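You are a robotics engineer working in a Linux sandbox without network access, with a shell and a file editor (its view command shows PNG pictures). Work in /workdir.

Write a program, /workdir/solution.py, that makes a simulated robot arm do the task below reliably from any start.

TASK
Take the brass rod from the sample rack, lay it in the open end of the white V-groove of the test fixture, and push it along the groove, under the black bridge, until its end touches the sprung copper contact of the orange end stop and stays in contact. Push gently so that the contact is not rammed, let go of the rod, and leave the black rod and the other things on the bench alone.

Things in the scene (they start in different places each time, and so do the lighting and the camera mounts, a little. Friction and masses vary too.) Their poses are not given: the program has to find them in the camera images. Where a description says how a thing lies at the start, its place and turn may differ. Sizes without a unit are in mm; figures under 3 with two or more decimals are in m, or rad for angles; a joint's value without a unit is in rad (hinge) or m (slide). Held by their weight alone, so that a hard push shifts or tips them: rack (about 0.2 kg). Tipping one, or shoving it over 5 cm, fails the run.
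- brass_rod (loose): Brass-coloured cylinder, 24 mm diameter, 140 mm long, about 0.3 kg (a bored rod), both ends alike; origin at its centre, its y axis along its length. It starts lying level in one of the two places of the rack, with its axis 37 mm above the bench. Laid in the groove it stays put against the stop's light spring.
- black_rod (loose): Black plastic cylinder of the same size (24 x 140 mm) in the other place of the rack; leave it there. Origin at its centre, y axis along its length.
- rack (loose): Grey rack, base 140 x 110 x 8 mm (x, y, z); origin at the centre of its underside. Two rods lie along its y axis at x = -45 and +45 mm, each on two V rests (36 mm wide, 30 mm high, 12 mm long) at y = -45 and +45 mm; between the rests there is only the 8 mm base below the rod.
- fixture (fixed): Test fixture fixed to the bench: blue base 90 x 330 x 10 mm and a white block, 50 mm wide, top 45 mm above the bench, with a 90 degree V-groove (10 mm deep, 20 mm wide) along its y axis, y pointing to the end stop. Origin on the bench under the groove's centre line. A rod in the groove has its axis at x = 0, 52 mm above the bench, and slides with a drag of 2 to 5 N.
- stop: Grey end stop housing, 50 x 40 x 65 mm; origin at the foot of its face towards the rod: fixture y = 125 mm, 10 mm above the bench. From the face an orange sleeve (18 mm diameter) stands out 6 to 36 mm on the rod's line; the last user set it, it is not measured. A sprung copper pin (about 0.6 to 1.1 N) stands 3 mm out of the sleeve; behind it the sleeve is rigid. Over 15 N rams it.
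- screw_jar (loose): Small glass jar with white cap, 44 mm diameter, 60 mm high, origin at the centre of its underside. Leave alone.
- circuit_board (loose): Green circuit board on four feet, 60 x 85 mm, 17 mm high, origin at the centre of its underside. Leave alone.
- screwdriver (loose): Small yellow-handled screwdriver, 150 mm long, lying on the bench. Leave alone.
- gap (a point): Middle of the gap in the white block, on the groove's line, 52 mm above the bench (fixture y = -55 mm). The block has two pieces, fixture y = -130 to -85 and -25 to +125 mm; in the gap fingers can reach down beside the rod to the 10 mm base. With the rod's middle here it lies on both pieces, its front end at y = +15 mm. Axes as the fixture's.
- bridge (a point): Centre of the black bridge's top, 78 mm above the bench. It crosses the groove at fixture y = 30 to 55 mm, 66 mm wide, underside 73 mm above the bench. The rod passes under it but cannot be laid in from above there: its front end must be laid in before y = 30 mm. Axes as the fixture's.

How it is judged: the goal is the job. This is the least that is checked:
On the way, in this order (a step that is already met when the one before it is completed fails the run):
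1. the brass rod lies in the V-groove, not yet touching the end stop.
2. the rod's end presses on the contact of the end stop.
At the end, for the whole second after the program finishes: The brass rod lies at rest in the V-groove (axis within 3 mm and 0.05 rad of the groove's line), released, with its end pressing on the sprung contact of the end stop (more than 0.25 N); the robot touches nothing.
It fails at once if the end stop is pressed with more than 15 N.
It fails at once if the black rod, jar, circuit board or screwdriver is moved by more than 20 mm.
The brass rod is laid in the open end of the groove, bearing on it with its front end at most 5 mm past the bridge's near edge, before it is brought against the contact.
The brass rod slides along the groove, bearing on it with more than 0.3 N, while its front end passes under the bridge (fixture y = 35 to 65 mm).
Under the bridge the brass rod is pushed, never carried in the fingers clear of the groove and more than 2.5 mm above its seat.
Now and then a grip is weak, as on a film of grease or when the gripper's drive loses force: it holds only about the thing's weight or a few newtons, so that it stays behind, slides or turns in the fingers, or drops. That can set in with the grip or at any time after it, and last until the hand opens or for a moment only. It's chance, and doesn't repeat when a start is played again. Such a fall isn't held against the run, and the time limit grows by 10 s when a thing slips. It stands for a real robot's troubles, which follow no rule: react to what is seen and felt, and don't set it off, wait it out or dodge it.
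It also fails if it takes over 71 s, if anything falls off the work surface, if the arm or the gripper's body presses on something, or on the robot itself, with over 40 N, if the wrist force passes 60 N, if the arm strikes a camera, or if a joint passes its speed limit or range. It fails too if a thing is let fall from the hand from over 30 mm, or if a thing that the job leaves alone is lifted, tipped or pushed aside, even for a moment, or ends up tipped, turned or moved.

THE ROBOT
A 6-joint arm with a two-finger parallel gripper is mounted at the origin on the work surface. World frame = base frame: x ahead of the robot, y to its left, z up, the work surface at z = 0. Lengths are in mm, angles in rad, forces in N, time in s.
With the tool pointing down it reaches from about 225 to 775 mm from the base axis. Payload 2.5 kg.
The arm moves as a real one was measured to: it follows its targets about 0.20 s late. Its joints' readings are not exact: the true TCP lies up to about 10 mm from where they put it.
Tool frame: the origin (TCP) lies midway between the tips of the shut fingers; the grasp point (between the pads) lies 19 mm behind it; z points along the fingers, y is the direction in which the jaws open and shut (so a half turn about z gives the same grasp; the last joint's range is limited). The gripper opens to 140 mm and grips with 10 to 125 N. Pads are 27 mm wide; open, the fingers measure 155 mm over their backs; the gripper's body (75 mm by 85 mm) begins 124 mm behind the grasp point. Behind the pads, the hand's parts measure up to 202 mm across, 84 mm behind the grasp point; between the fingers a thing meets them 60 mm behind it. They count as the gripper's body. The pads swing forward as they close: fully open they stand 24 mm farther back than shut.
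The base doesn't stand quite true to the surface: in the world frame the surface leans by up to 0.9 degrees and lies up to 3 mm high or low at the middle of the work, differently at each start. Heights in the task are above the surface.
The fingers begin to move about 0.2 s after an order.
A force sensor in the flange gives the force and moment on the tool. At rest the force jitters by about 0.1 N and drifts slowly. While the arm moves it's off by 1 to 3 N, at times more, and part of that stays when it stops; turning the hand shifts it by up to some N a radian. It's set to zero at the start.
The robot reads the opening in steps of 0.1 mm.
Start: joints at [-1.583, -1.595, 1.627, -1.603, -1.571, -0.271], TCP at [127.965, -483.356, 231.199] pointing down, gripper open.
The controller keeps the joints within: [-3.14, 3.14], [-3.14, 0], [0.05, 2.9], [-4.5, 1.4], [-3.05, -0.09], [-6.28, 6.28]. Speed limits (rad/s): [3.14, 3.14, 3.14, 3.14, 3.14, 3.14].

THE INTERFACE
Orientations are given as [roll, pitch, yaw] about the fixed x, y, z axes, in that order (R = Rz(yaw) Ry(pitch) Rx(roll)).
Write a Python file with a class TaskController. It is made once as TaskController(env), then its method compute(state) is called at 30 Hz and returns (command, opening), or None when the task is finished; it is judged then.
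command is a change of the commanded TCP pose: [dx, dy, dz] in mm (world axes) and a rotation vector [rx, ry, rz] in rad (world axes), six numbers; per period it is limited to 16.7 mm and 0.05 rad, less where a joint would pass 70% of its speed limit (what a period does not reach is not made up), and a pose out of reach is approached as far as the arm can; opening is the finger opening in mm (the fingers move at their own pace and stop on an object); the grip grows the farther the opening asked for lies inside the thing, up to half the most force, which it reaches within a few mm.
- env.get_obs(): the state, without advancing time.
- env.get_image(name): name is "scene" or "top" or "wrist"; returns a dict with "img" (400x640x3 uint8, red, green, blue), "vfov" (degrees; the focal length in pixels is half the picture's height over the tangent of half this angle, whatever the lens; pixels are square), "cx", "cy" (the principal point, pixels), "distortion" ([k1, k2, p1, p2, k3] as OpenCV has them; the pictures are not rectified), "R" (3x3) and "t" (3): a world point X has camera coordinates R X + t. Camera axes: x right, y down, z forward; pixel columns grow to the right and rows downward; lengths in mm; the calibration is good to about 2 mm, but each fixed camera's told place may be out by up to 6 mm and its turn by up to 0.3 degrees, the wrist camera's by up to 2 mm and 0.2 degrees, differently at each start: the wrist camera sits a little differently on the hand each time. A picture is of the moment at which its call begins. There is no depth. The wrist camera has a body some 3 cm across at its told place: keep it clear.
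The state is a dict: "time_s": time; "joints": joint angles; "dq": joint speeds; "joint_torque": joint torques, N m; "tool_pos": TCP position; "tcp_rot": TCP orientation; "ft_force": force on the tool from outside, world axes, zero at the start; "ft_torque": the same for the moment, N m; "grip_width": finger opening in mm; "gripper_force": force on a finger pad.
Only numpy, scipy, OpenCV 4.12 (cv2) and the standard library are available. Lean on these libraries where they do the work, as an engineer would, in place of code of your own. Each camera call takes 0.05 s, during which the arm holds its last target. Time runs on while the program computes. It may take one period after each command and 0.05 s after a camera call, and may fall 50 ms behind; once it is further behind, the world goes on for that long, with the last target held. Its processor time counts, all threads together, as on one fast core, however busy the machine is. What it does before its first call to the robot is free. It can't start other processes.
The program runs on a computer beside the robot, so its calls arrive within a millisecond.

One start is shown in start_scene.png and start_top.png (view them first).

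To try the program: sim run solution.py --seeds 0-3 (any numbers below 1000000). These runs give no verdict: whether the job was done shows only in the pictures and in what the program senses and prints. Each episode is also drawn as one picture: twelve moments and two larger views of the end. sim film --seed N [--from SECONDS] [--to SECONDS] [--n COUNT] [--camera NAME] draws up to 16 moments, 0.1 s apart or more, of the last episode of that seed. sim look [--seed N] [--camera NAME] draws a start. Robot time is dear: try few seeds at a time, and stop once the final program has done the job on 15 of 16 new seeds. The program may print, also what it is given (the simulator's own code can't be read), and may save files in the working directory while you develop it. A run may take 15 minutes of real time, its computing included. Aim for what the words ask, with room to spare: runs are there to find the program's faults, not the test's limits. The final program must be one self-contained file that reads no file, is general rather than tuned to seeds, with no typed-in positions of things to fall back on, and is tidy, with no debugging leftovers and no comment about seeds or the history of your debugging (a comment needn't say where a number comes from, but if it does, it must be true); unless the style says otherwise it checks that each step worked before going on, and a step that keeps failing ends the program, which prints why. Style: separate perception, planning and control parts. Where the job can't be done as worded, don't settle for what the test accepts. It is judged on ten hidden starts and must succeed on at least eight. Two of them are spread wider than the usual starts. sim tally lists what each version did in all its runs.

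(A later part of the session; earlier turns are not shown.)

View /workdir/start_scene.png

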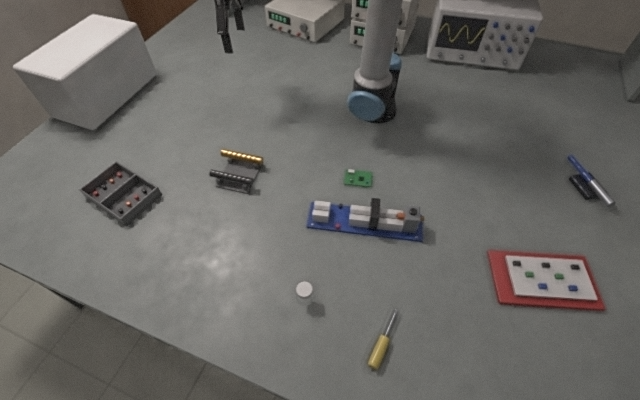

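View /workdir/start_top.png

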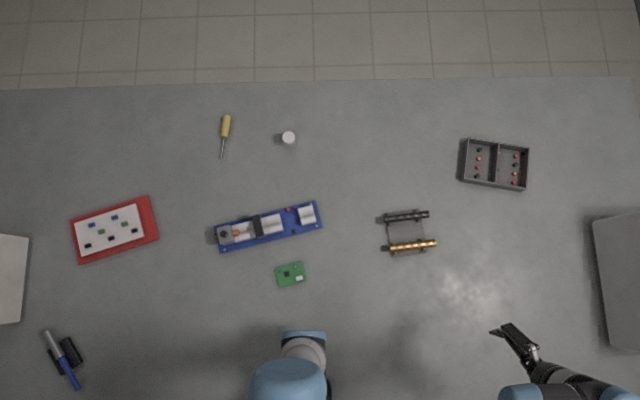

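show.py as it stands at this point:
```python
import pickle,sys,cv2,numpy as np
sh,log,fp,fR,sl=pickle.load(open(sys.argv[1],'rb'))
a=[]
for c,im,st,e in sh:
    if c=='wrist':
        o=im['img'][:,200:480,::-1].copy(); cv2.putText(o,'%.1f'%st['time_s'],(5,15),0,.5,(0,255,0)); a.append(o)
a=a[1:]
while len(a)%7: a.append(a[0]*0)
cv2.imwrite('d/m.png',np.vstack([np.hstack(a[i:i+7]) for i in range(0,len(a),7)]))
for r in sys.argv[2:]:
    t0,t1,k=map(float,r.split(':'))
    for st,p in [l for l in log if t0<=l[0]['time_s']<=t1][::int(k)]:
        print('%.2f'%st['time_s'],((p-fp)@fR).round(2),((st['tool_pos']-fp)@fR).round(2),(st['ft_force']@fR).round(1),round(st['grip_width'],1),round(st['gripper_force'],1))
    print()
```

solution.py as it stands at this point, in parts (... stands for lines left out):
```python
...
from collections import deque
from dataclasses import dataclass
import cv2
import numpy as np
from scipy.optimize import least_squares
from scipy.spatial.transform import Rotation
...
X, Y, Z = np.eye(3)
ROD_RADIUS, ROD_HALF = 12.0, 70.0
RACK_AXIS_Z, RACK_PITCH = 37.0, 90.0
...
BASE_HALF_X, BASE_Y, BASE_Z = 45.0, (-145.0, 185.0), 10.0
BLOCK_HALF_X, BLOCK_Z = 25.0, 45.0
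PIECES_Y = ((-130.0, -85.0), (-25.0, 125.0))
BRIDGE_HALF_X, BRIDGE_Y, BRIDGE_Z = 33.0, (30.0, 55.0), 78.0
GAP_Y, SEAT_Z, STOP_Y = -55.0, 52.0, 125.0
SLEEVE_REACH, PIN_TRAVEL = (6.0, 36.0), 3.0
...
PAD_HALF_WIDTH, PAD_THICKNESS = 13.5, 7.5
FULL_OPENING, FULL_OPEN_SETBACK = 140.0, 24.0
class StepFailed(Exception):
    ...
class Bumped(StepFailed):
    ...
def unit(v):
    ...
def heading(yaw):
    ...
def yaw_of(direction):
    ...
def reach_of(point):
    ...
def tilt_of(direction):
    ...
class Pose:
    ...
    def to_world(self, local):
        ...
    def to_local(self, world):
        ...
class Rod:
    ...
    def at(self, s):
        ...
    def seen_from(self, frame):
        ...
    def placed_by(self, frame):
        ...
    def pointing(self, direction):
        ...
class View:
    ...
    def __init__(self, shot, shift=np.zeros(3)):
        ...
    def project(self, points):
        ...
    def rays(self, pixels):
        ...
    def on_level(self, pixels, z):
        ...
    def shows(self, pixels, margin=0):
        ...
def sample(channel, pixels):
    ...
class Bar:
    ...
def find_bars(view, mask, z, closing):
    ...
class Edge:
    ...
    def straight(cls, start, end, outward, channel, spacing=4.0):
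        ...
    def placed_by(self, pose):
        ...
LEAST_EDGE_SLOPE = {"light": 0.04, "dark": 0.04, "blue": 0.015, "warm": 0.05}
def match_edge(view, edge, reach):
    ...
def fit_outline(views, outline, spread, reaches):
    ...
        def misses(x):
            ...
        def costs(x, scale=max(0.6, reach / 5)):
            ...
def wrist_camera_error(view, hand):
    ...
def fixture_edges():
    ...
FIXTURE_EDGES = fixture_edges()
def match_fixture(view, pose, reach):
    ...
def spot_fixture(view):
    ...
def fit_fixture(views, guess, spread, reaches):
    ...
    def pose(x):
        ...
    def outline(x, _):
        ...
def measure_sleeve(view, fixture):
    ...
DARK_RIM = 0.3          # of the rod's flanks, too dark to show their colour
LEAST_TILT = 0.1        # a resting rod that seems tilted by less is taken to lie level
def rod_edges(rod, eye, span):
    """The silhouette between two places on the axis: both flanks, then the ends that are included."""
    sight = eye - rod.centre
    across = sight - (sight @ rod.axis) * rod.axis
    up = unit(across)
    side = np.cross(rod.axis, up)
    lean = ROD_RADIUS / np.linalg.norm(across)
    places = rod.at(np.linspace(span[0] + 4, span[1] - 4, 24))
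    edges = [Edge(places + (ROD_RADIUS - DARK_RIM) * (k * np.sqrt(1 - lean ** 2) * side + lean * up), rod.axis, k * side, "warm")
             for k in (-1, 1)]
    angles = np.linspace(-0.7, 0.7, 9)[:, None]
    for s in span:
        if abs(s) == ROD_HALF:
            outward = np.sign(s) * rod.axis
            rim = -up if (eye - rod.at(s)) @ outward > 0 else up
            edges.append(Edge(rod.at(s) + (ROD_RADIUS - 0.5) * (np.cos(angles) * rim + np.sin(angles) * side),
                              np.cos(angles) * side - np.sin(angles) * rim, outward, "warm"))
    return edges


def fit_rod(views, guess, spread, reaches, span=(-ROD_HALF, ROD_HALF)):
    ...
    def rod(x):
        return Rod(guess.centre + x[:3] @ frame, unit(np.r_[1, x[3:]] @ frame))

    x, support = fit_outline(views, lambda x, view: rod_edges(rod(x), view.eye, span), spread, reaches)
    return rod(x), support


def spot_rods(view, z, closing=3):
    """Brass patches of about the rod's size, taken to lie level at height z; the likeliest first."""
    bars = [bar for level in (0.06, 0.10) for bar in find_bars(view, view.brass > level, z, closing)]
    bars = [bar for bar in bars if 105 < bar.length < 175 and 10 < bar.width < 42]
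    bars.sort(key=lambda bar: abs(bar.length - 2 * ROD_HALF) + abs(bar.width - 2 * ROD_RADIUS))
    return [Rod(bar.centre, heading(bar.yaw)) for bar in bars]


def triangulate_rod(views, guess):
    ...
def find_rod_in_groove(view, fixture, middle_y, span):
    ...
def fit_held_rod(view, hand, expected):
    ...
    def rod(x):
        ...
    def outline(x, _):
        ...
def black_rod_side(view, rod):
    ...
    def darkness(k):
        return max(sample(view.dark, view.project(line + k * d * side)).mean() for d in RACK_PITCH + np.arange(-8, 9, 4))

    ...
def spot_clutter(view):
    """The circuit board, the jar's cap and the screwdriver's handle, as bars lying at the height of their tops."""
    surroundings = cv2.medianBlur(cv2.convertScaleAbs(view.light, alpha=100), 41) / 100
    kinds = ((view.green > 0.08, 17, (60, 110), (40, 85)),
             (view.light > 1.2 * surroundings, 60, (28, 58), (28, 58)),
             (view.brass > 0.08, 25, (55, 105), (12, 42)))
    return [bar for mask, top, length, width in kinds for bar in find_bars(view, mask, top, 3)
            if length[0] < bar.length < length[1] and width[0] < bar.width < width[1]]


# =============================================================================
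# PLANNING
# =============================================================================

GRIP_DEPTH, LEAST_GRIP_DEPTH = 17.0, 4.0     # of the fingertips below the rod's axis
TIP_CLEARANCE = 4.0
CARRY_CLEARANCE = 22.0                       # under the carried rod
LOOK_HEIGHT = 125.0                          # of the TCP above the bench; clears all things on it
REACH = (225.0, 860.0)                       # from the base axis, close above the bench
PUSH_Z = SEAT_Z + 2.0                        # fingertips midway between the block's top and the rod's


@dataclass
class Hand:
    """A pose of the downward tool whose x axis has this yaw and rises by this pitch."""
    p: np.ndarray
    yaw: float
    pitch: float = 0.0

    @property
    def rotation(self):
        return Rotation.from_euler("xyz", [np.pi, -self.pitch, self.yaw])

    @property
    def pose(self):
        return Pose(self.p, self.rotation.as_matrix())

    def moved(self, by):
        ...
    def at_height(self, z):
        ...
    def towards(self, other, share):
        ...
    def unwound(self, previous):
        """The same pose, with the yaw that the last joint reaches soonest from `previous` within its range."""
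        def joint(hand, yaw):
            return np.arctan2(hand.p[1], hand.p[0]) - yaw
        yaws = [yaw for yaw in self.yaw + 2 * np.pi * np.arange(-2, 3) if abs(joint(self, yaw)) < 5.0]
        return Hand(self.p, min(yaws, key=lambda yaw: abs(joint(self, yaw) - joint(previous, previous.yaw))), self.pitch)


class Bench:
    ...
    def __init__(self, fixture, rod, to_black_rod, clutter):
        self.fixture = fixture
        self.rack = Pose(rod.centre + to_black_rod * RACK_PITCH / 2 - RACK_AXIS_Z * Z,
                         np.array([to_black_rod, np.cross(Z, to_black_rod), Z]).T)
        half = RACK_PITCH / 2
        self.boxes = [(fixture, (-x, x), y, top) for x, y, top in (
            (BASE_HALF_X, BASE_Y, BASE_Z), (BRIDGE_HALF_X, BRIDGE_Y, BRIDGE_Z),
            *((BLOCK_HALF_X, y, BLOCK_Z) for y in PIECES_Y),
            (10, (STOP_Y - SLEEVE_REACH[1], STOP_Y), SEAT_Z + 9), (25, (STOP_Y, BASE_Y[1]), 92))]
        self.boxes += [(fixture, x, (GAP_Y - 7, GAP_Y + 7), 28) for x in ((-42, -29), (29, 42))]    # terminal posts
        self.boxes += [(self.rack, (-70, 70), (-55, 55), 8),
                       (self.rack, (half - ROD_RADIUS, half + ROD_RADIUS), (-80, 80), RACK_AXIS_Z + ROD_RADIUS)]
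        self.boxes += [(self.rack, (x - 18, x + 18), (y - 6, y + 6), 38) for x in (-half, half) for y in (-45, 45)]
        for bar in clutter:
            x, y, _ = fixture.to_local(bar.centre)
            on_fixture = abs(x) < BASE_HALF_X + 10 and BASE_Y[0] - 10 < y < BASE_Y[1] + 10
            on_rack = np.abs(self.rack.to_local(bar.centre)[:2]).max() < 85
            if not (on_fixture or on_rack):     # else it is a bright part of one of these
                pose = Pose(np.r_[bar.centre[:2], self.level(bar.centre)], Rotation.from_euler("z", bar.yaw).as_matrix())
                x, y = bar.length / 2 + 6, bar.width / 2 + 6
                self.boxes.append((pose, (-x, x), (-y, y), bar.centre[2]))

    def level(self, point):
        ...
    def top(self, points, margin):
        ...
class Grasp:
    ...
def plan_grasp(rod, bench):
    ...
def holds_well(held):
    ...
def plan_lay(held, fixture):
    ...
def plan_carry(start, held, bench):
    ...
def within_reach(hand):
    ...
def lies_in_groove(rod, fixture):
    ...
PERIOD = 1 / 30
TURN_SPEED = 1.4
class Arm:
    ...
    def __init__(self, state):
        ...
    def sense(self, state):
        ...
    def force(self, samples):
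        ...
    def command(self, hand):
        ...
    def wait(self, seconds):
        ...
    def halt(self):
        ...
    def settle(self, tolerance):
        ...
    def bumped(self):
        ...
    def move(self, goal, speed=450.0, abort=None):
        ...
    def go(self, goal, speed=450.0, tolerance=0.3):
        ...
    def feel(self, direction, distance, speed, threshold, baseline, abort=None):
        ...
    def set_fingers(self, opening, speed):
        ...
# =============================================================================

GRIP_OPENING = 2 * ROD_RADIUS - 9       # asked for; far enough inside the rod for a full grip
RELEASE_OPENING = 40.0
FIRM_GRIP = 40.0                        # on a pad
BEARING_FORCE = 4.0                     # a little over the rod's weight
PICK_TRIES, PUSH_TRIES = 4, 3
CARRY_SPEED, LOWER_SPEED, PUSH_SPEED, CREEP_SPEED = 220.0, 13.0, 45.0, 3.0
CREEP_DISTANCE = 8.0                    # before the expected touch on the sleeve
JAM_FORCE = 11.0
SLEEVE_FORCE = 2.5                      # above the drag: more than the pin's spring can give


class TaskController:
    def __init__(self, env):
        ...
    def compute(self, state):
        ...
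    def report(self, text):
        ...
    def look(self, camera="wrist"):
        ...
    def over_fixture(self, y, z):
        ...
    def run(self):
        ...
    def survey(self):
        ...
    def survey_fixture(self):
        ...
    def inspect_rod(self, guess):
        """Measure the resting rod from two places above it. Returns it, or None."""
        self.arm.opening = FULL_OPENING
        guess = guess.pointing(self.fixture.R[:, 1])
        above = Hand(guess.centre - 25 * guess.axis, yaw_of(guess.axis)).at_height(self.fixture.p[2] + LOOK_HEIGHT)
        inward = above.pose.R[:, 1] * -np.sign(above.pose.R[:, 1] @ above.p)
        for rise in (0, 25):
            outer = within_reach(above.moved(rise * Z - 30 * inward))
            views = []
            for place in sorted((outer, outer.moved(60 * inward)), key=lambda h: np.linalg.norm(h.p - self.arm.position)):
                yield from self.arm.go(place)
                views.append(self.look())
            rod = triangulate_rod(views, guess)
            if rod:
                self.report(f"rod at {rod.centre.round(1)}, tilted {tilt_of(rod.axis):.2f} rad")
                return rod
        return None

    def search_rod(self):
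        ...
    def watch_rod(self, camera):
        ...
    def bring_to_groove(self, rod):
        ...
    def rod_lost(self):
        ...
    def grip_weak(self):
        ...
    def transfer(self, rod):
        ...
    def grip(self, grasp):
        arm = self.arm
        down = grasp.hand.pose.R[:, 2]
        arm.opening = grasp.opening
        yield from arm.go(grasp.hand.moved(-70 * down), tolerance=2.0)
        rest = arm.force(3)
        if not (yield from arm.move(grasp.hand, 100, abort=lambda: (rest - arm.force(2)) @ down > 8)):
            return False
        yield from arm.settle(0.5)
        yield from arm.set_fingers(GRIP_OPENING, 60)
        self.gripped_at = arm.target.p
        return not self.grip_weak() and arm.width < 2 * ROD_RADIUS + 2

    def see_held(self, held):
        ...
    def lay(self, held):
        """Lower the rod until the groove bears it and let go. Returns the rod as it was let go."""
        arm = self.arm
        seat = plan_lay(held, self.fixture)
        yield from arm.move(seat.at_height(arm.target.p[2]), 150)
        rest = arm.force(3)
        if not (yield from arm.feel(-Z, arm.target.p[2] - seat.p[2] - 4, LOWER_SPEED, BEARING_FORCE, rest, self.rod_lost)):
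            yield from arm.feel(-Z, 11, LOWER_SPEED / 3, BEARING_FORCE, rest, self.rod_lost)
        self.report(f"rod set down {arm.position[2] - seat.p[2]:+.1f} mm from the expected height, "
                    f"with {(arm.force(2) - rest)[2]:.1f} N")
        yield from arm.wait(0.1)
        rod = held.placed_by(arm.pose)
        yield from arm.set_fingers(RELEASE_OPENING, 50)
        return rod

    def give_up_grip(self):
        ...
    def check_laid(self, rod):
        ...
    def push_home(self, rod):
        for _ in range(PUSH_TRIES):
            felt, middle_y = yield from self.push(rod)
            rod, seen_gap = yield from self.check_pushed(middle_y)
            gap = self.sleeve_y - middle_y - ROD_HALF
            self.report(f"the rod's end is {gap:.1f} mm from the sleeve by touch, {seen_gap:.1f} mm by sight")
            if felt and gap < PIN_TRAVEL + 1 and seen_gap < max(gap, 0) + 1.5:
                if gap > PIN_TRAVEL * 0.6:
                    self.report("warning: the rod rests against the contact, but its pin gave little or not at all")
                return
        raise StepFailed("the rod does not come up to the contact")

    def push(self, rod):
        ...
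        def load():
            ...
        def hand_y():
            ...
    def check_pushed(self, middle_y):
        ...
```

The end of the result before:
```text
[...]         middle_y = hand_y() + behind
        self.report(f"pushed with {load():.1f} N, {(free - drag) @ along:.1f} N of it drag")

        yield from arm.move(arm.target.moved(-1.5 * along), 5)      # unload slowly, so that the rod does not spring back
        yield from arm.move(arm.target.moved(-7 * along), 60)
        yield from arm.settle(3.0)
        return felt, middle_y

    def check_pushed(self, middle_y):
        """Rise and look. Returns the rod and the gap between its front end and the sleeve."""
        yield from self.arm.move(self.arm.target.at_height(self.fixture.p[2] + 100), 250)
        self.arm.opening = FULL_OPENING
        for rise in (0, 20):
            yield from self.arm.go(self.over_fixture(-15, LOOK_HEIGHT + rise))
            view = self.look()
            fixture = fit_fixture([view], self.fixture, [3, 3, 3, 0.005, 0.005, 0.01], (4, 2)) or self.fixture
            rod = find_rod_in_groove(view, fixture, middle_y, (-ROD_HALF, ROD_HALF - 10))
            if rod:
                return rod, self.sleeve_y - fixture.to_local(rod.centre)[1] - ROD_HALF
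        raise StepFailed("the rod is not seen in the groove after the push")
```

```bash
cd /workdir; python3 show.py d/r_566_167.pkl 21.6:24.4:2
```

View /workdir/d/m.png

```text
21.60 [  14.21 -219.84    5.07] [  14.41 -219.96   16.73] [-13.7  -4.    0.2] 52.0 0.0
21.67 [  14.2  -219.83    4.44] [  14.33 -219.92   12.58] [-13.1  -3.8   0. ] 52.0 0.0
21.73 [  14.2  -219.83    4.44] [  14.26 -219.88    9.32] [-13.   -3.2   0.8] 52.0 0.0
21.80 [  14.2  -219.83    4.44] [  14.18 -219.86    7.11] [-12.7  -3.1  -0.5] 52.0 0.0
21.87 [  14.2  -219.83    4.44] [  14.15 -219.84    5.83] [-12.8  -3.3   0.4] 52.0 0.0
21.93 [  14.2  -219.83    4.44] [  14.16 -219.84    5.16] [-12.9  -3.1   0.5] 52.0 0.0
22.00 [  14.2  -219.83    4.44] [  14.18 -219.83    4.81] [-13.1  -2.9   0.6] 52.0 0.0
22.07 [  14.2  -219.83    4.44] [  14.18 -219.83    4.62] [-13.1  -3.1   0.6] 52.0 0.0
22.13 [  14.2  -219.83    4.44] [  14.2  -219.84    4.54] [-13.2  -3.3   0.4] 52.0 0.0
22.20 [  14.2  -219.83    4.44] [  14.19 -219.83    4.48] [-13.5  -3.    0.5] 52.0 0.0
22.27 [  14.2  -219.83    4.44] [  14.2  -219.83    4.46] [-13.2  -3.1   0.7] 50.1 0.0
22.33 [  14.2  -219.83    4.44] [  14.19 -219.83    4.44] [-13.3  -2.9   0.3] 46.1 0.0
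22.40 [  14.2  -219.83    4.44] [  14.2  -219.83    4.45] [-13.3  -2.9   0.9] 41.9 0.0
22.47 [  14.2  -219.83    4.44] [  14.2  -219.84    4.44] [-13.1  -3.3   0.6] 37.8 0.0
22.53 [  14.2  -219.83    4.44] [  14.2  -219.83    4.44] [-13.   -3.2   0.4] 33.8 0.0
22.60 [  14.2  -219.83    4.44] [  14.2  -219.83    4.44] [-13.1  -3.1   0.3] 29.6 0.0
22.67 [  14.2  -219.83    4.44] [  14.2  -219.83    4.44] [-13.3  -3.3   0.5] 25.5 0.0
22.73 [  14.2  -219.83    4.44] [  14.31 -219.84    4.59] [-13.9  -3.1   3.4] 22.2 25.3
22.80 [  14.2  -219.83    4.44] [  14.49 -219.86    4.82] [-14.7  -3.3   6.7] 20.0 61.4
22.87 [  14.2  -219.83    4.44] [  14.48 -219.85    4.81] [-14.5  -2.8   6.1] 20.0 61.4
22.93 [  14.2  -219.83    4.44] [  14.49 -219.86    4.79] [-14.1  -3.1   5.3] 20.0 61.4
23.00 [  14.19 -219.83    4.14] [  14.34 -219.84    4.63] [-12.6  -3.   -0.1] 22.5 21.3
23.07 [  14.19 -219.83    4.14] [  14.3  -219.84    4.55] [-13.1  -3.1   0.8] 23.0 12.1
23.13 [  14.19 -219.83    4.14] [  14.3  -219.84    4.48] [-12.9  -3.    1.3] 23.2 11.7
23.20 [  14.19 -219.83    4.14] [  14.3  -219.84    4.39] [-12.6  -3.4   1.5] 23.2 11.6
23.27 [  14.19 -219.83    4.14] [  14.37 -219.85    4.41] [-12.3  -3.7  -0.6] 22.8 17.2
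23.33 [  14.19 -219.83    4.14] [  14.19 -219.83    4.2 ] [-12.9  -3.2   0.2] 26.3 0.0
23.40 [  14.19 -219.83    4.14] [  14.2  -219.83    4.17] [-13.4  -3.2   0.2] 29.6 0.0
23.47 [  14.19 -219.83    4.14] [  14.19 -219.83    4.16] [-13.   -3.1   0.1] 33.1 0.0
23.53 [  14.19 -219.83    4.14] [  14.19 -219.83    4.15] [-13.3  -3.    0.5] 36.4 0.0
23.60 [  14.19 -219.83    4.14] [  14.19 -219.84    4.14] [-13.2  -3.1   0.3] 39.8 0.0
23.67 [  14.19 -219.83    4.14] [  14.2  -219.83    4.14] [-13.   -2.9   0.1] 39.9 0.0
23.73 [  14.2  -219.84    4.61] [  14.2  -219.83    4.14] [-13.1  -2.9   0.5] 39.9 0.0
23.80 [  14.25 -219.87    8.31] [  14.2  -219.83    4.15] [-13.2  -2.9   0.3] 39.9 0.0
23.87 [  14.36 -219.94   15.47] [  14.11 -219.83    4.43] [-12.9  -3.3  -0.3] 39.9 0.0
23.93 [  14.51 -220.03   25.64] [  14.06 -219.84    6.02] [-13.   -3.3  -0.4] 39.9 0.0
24.00 [  14.69 -220.15   38.19] [  14.07 -219.87    9.78] [-13.4  -3.   -1.5] 39.9 0.0
24.07 [  14.9  -220.28   52.32] [  14.2  -219.93   16.15] [-14.1  -3.8  -0.5] 39.9 0.0
24.13 [  15.11 -220.42   67.16] [  14.46 -220.03   25.1 ] [-12.2  -3.4  -0.8] 39.9 0.0
24.20 [  15.32 -220.56   81.76] [  14.81 -220.16   36.23] [-11.8  -2.   -0.5] 39.9 0.0
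24.27 [  15.52 -220.68   95.2 ] [  15.2  -220.29   48.97] [-12.9  -3.1   0.3] 39.9 0.0
24.33 [  15.69 -220.79  106.66] [  15.58 -220.44   62.57] [-11.8  -3.4  -0.2] 39.9 0.0
24.40 [  15.81 -220.87  115.39] [  15.91 -220.57   76.21] [-11.7  -2.9   0.3] 39.9 0.0
```

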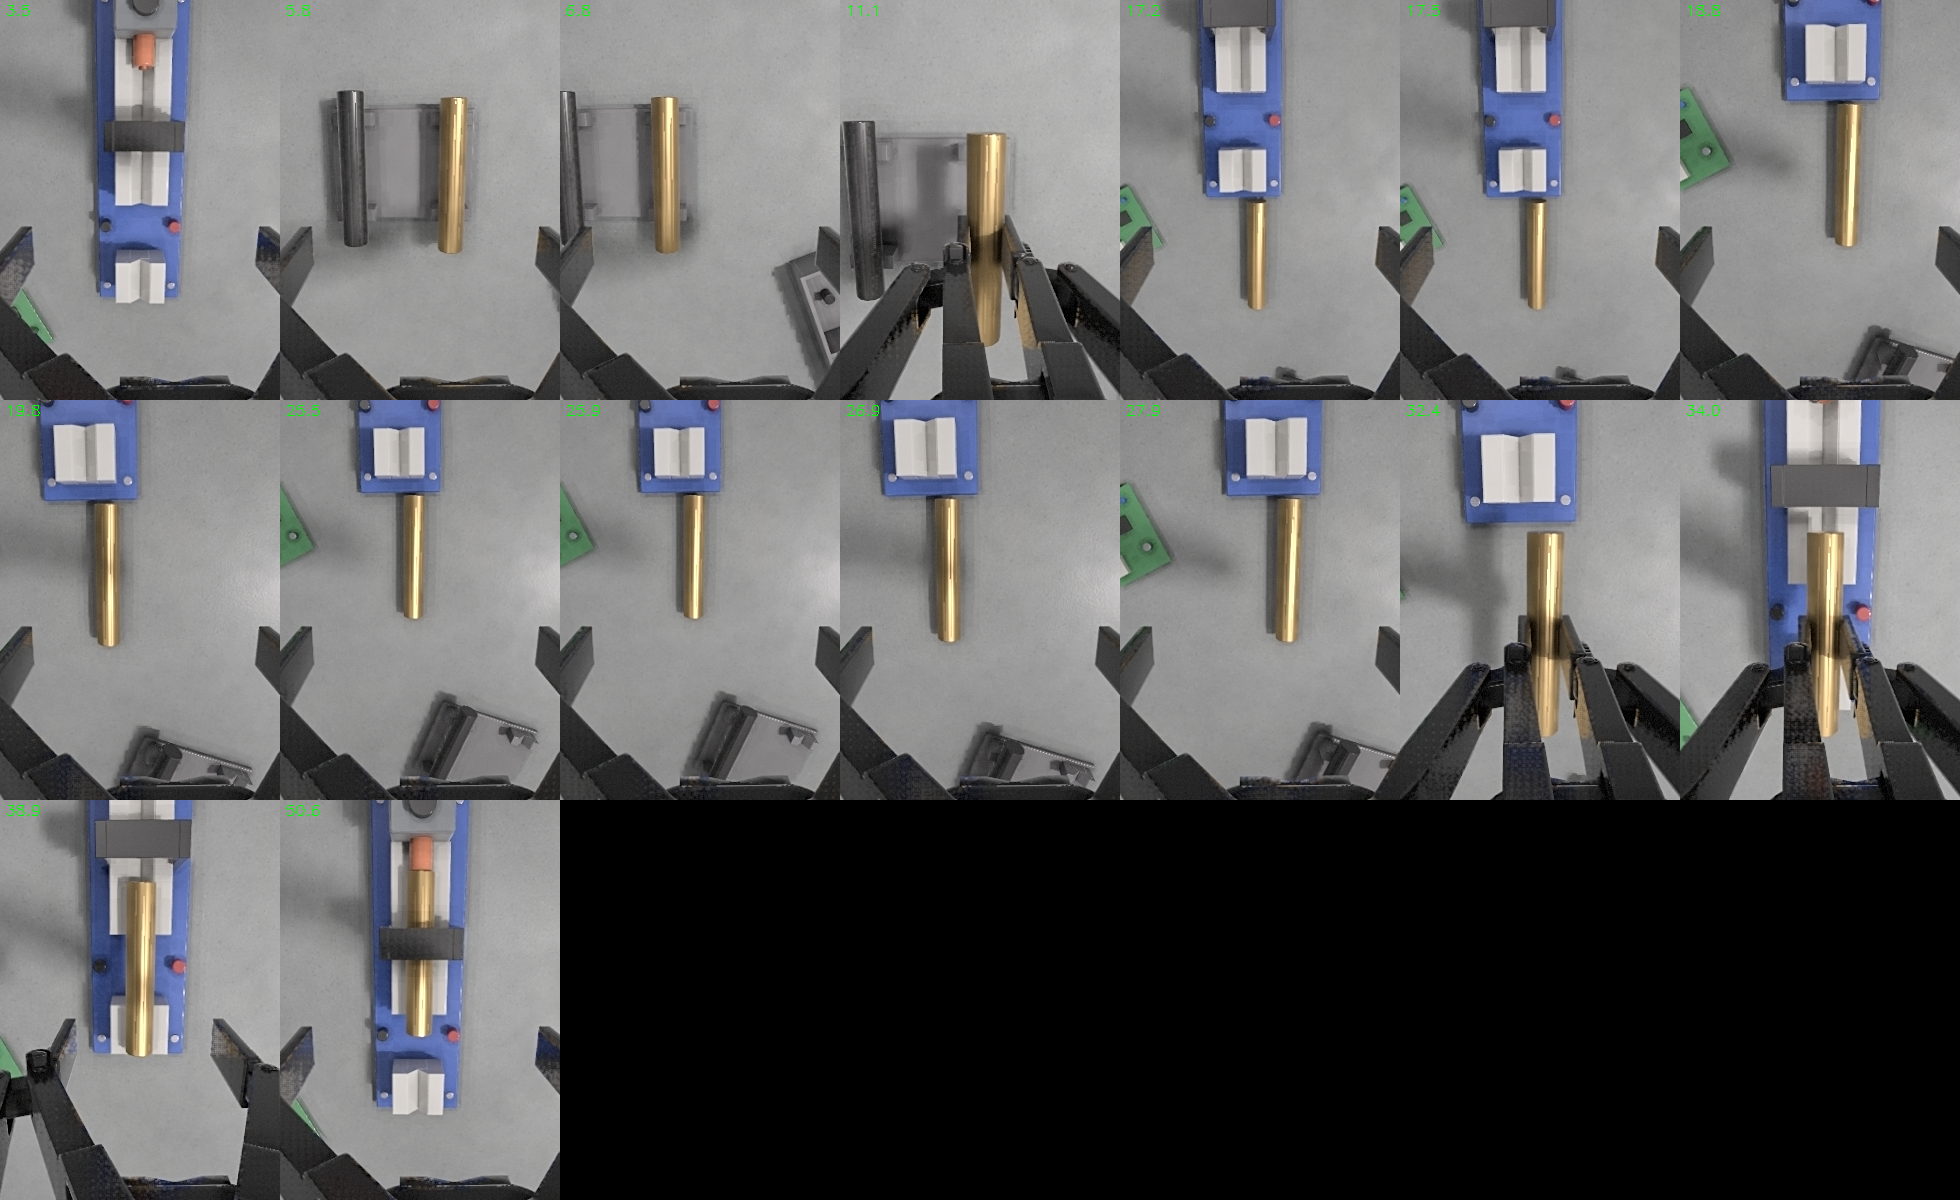

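```bash
cd /workdir; python3 - <<'E'
s=open('solution.py').read()
def rep(a,b):
    global s
    assert s.count(a)==1,(a,s.count(a))
    s=s.replace(a,b)
def between(a,b,new):
    global s
    i=s.index(a); j=s.index(b,i); s=s[:i]+new+s[j:]
between("        rest = arm.force(3)\n        if not (yield from arm.feel(-Z, arm.target.p[2] - seat","        yield from arm.wait(0.1)\n        rod = held",
'''        rest = arm.force(3)
        yield from arm.feel(-Z, arm.target.p[2] - seat.p[2] - 5, LOWER_SPEED, BEARING_FORCE, rest, self.rod_lost)
        yield from arm.wait(0.25)
        # Slowly and from a fresh baseline, so that an error of the force sensor does not pass for the groove.
        yield from arm.feel(-Z, arm.target.p[2] - seat.p[2] + 7, LOWER_SPEED / 3, BEARING_FORCE, arm.force(3),
                            self.rod_lost)
        self.report(f"rod set down {arm.position[2] - seat.p[2]:+.1f} mm from the expected height, "
                    f"with {(arm.force(2) - rest)[2]:.1f} N")
''')
rep("max(gap, 0) + 1.5:","max(gap, 0) + 1:")
rep("def spot_rods(view, z, closing=3):","def spot_rods(view, z):"); rep("view.brass > level, z, closing)","view.brass > level, z, 3)")
rep('''    @property
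    def rotation(self):
        return Rotation.from_euler("xyz", [np.pi, -self.pitch, self.yaw])

''','')
rep("Pose(self.p, self.rotation.as_matrix())",'Pose(self.p, Rotation.from_euler("xyz", [np.pi, -self.pitch, self.yaw]).as_matrix())')
rep("""    edges = [Edge(places + (ROD_RADIUS - DARK_RIM) * (k * np.sqrt(1 - lean ** 2) * side + lean * up), rod.axis, k * side, "warm")
             for k in (-1, 1)]
""","""    flanks = [k * np.sqrt(1 - lean ** 2) * side + lean * up for k in (-1, 1)]
    edges = [Edge(places + (ROD_RADIUS - DARK_RIM) * flank, rod.axis, flank, "warm") for flank in flanks]
""")
rep("""        return max(sample(view.dark, view.project(line + k * d * side)).mean() for d in RACK_PITCH + np.arange(-8, 9, 4))
""","""        distances = RACK_PITCH + np.arange(-8, 9, 4)
        return max(sample(view.dark, view.project(line + k * d * side)).mean() for d in distances)
""")
rep("""        return Hand(self.p, min(yaws, key=lambda yaw: abs(joint(self, yaw) - joint(previous, previous.yaw))), self.pitch)
""","""        nearest = min(yaws, key=lambda yaw: abs(joint(self, yaw) - joint(previous, previous.yaw)))
        return Hand(self.p, nearest, self.pitch)
""")
rep("""                pose = Pose(np.r_[bar.centre[:2], self.level(bar.centre)], Rotation.from_euler("z", bar.yaw).as_matrix())
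""","""                foot = np.r_[bar.centre[:2], self.level(bar.centre)]
                pose = Pose(foot, Rotation.from_euler("z", bar.yaw).as_matrix())
""")
rep("""            views = []
            for place in sorted((outer, outer.moved(60 * inward)), key=lambda h: np.linalg.norm(h.p - self.arm.position)):
""","""            places = [outer, outer.moved(60 * inward)]
            views = []
            for place in sorted(places, key=lambda hand: np.linalg.norm(hand.p - self.arm.position)):
""")
rep("        half = RACK_PITCH / 2\n","        half = RACK_PITCH / 2\n        # Each box is its frame, its range in x and in y, and its top.\n")
rep("CARRY_SPEED, LOWER_SPEED, PUSH_SPEED, CREEP_SPEED = 220.0, 13.0, 45.0, 3.0","CARRY_SPEED, LOWER_SPEED = 220.0, 13.0\nPUSH_SPEED, CREEP_SPEED = 45.0, 3.0")
open('solution.py','w').write(s)
E
awk 'length>120{print FILENAME": "FNR}' solution.py; sed -n '/^class Arm/,/^# TASK/p' solution.py | sed -n '20,$p'; sim run solution.py --seeds 100-107
```

```text
solution.py: 1021

    def command(self, hand):
        R = hand.pose.R
        change = np.r_[hand.p - self.target.p, Rotation.from_matrix(R @ self.commanded.T).as_rotvec()]
        self.target, self.commanded = hand, R
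        return change, self.opening

    def wait(self, seconds):
        for _ in range(round(seconds / PERIOD)):
            yield self.command(self.target)

    def halt(self):
        """Take back the part of the motion that the lagging arm has not yet made."""
        start, lead = self.target, self.position - self.target.p
        count = int(np.linalg.norm(lead) / 12) + 1
        for k in range(1, count + 1):
            yield self.command(start.moved(lead * k / count))

    def settle(self, tolerance):
        """Wait for the arm to catch up with its target; returns whether it did."""
        for _ in range(25):
            if np.linalg.norm(self.position - self.target.p) < tolerance:
                return True
            yield self.command(self.target)
        return False

    def bumped(self):
        """A sudden change of force; the sensor's own errors come on more slowly."""
        return len(self.forces) > 6 and np.linalg.norm(self.forces[-1] - self.forces[-6]) > 15

    def move(self, goal, speed=450.0, abort=None):
        """A smooth straight move; returns False if `abort` cut it short. It does not wait for the arm's lag."""
        start = self.target
        goal = goal.unwound(start)
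        way = goal.p - start.p
        distance = np.linalg.norm(way)
        if max(reach_of(start.p), reach_of(goal.p)) > 760:      # the stretched elbow turns fast
            speed = min(speed, 200.0)
        rising = way[2] > 0.9 * distance        # leaves contacts behind, so it is neither watched nor taken back
        turn = np.hypot(goal.yaw - start.yaw, goal.pitch - start.pitch)
        seconds = max(np.pi / 2 * distance / speed, np.pi * np.sqrt(distance / (6 * speed)),
                      np.pi / 2 * turn / TURN_SPEED, np.pi * np.sqrt(turn / (8 * TURN_SPEED)))
        count = int(seconds / PERIOD) + 1
        for k in range(1, count + 1):
            if not rising and self.bumped():
                yield from self.halt()
                raise Bumped("the hand met something unexpected")
            if abort and abort():
                if not rising:
                    yield from self.halt()
                return False
            yield self.command(start.towards(goal, (1 - np.cos(np.pi * k / count)) / 2))
        return True

    def go(self, goal, speed=450.0, tolerance=0.3):
        """Move to a pose in free space and wait until the arm is there."""
        for _ in range(3):
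            yield from self.move(goal, speed)
            if (yield from self.settle(tolerance)):
                return
            # The robot has dropped a part of the motion, so go on from where it stands.
            self.target, self.commanded = Hand(self.position, self.target.yaw, self.target.pitch), self.pose.R
            speed /= 2
        raise StepFailed("the arm cannot reach its target")

    def feel(self, direction, distance, speed, threshold, baseline, abort=None):
        """Creep until the force against the motion passes the baseline by `threshold`, or until `abort`.

        Returns whether it was stopped before the end of the distance.
        """
        for _ in range(int(distance / (speed * PERIOD)) + 1):
            if (baseline - self.force(2)) @ direction > threshold or (abort and abort()):
                yield from self.halt()
                return True
            yield self.command(self.target.moved(direction * speed * PERIOD))
        return False

    def set_fingers(self, opening, speed):
        """Move the fingers at this speed. Should their tips swing against something, the hand gives way upwards."""
        rest = self.force(4)
        start = self.width
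        count = int(abs(opening - start) / (speed * PERIOD)) + 1
        for self.opening in np.r_[np.linspace(start, opening, count), [opening] * 10]:
            yield self.command(self.target.moved(0.3 * Z * ((self.force(1) - rest)[2] > 10)))


# =============================================================================
# TASK
seed 100: ran (43.65 s)
  peaks (forces smoothed over 0.04 s; joint_speed as a share of its limit): {'wrist_N': 13.7, 'joint_speed': 0.39}
  printed:
      3.5 s  fixture at [459.1 186.4   5.2], sleeve stands out 21.5 mm
      6.8 s  rod at [ 511.4 -317.4   43.1], tilted -0.00 rad
     10.4 s  the grip gave way as the rod was lifted
     17.1 s  rod at [ 511.4 -317.4   43.3], tilted -0.00 rad
     28.2 s  rod set down +0.2 mm from the expected height, with 10.7 N
     30.5 s  the rod lies in the groove
     39.6 s  pushed with 5.2 N, 1.8 N of it drag
     42.3 s  the rod's end is -0.8 mm from the sleeve by touch, -2.2 mm by sight
     42.3 s  finished
seed 101: ran (30.85 s)
  peaks (forces smoothed over 0.04 s; joint_speed as a share of its limit): {'wrist_N': 6.11, 'joint_speed': 0.31}
  printed:
      3.8 s  fixture at [677.6 137.8   5.6], sleeve stands out 19.8 mm
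      6.4 s  rod at [ 580.5 -135.2   42.4], tilted -0.00 rad
     15.8 s  rod set down +0.8 mm from the expected height, with 6.9 N
     18.1 s  the rod lies in the groove
     26.8 s  pushed with 5.5 N, 2.5 N of it drag
     29.5 s  the rod's end is 1.0 mm from the sleeve by touch, -0.7 mm by sight
     29.5 s  finished
seed 102: ran (32.18 s)
  peaks (forces smoothed over 0.04 s; joint_speed as a share of its limit): {'wrist_N': 7.77, 'joint_speed': 0.3}
  printed:
      3.6 s  fixture at [477.1  18.3   4.1], sleeve stands out 7.0 mm
      6.3 s  rod at [ 490.6 -325.8   38.4], tilted -0.00 rad
     16.6 s  rod set down -0.5 mm from the expected height, with 7.0 N
     18.9 s  the rod lies in the groove
     28.2 s  pushed with 5.1 N, 1.7 N of it drag
     30.8 s  the rod's end is 0.2 mm from the sleeve by touch, -0.2 mm by sight
     30.8 s  finished
seed 103: ran (32.25 s)
  peaks (forces smoothed over 0.04 s; joint_speed as a share of its limit): {'wrist_N': 6.98, 'joint_speed': 0.23}
  printed:
      3.9 s  fixture at [574.1  12.8   3.1], sleeve stands out 34.2 mm
      6.8 s  rod at [ 474.5 -367.    39.7], tilted -0.00 rad
     17.1 s  rod set down +0.6 mm from the expected height, with 6.5 N
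     19.3 s  the rod lies in the groove
     28.2 s  pushed with 4.3 N, 0.7 N of it drag
     30.9 s  the rod's end is -1.1 mm from the sleeve by touch, 0.5 mm by sight
     30.9 s  finished
seed 104: ran (31.62 s)
  peaks (forces smoothed over 0.04 s; joint_speed as a share of its limit): {'wrist_N': 6.79, 'joint_speed': 0.31}
  printed:
      3.5 s  fixture at [622.5 102.9   6. ], sleeve stands out 22.0 mm
      6.4 s  rod at [ 548.2 -282.6   41.8], tilted -0.00 rad
     16.5 s  rod set down +1.3 mm from the expected height, with 7.5 N
     18.8 s  the rod lies in the groove
     27.6 s  pushed with 6.1 N, 2.3 N of it drag
     30.3 s  the rod's end is 0.3 mm from the sleeve by touch, -1.0 mm by sight
     30.3 s  finished
seed 105: ran (33.42 s)
  peaks (forces smoothed over 0.04 s; joint_speed as a share of its limit): {'wrist_N': 4.79, 'joint_speed': 0.32}
  printed:
      3.7 s  fixture at [596.9 169.7   8.4], sleeve stands out 21.8 mm
      6.9 s  rod at [ 616.8 -274.3   46.6], tilted -0.00 rad
     18.1 s  rod set down -4.3 mm from the expected height, with 5.0 N
     20.4 s  the rod lies in the groove
     29.4 s  pushed with 5.5 N, 1.8 N of it drag
     32.1 s  the rod's end is -0.3 mm from the sleeve by touch, -1.6 mm by sight
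     32.1 s  finished
seed 106: ran (31.78 s)
  peaks (forces smoothed over 0.04 s; joint_speed as a share of its limit): {'wrist_N': 5.02, 'joint_speed': 0.25}
  printed:
      3.7 s  fixture at [679.2   4.3   7.2], sleeve stands out 35.0 mm
      6.5 s  rod at [ 539.4 -339.7   39.4], tilted -0.00 rad
     16.8 s  rod set down +0.0 mm from the expected height, with 5.9 N
     19.1 s  the rod lies in the groove
     27.7 s  pushed with 5.0 N, 1.7 N of it drag
     30.4 s  the rod's end is -0.3 mm from the sleeve by touch, -1.4 mm by sight
     30.4 s  finished
seed 107: ran (33.78 s)
  peaks (forces smoothed over 0.04 s; joint_speed as a share of its limit): {'wrist_N': 8.72, 'joint_speed': 0.28}
  printed:
      3.9 s  fixture at [524.3 118.4   4. ], sleeve stands out 7.2 mm
      7.2 s  rod at [ 478.6 -385.3   45.2], tilted -0.00 rad
     18.1 s  rod set down +1.1 mm from the expected height, with 9.3 N
     20.4 s  the rod lies in the groove
     29.8 s  pushed with 4.2 N, 1.2 N of it drag
     32.4 s  the rod's end is -0.2 mm from the sleeve by touch, 0.5 mm by sight
     32.4 s  finished
seed 100 drawn, picture: /workdir/pics/film_36_100.png
seed 101 drawn, picture: /workdir/pics/film_36_101.png
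seed 102 drawn, picture: /workdir/pics/film_36_102.png
seed 103 drawn, picture: /workdir/pics/film_36_103.png
seed 104 drawn, picture: /workdir/pics/film_36_104.png
seed 105 drawn, picture: /workdir/pics/film_36_105.png
seed 106 drawn, picture: /workdir/pics/film_36_106.png
seed 107 drawn, picture: /workdir/pics/film_36_107.png
8 run
```

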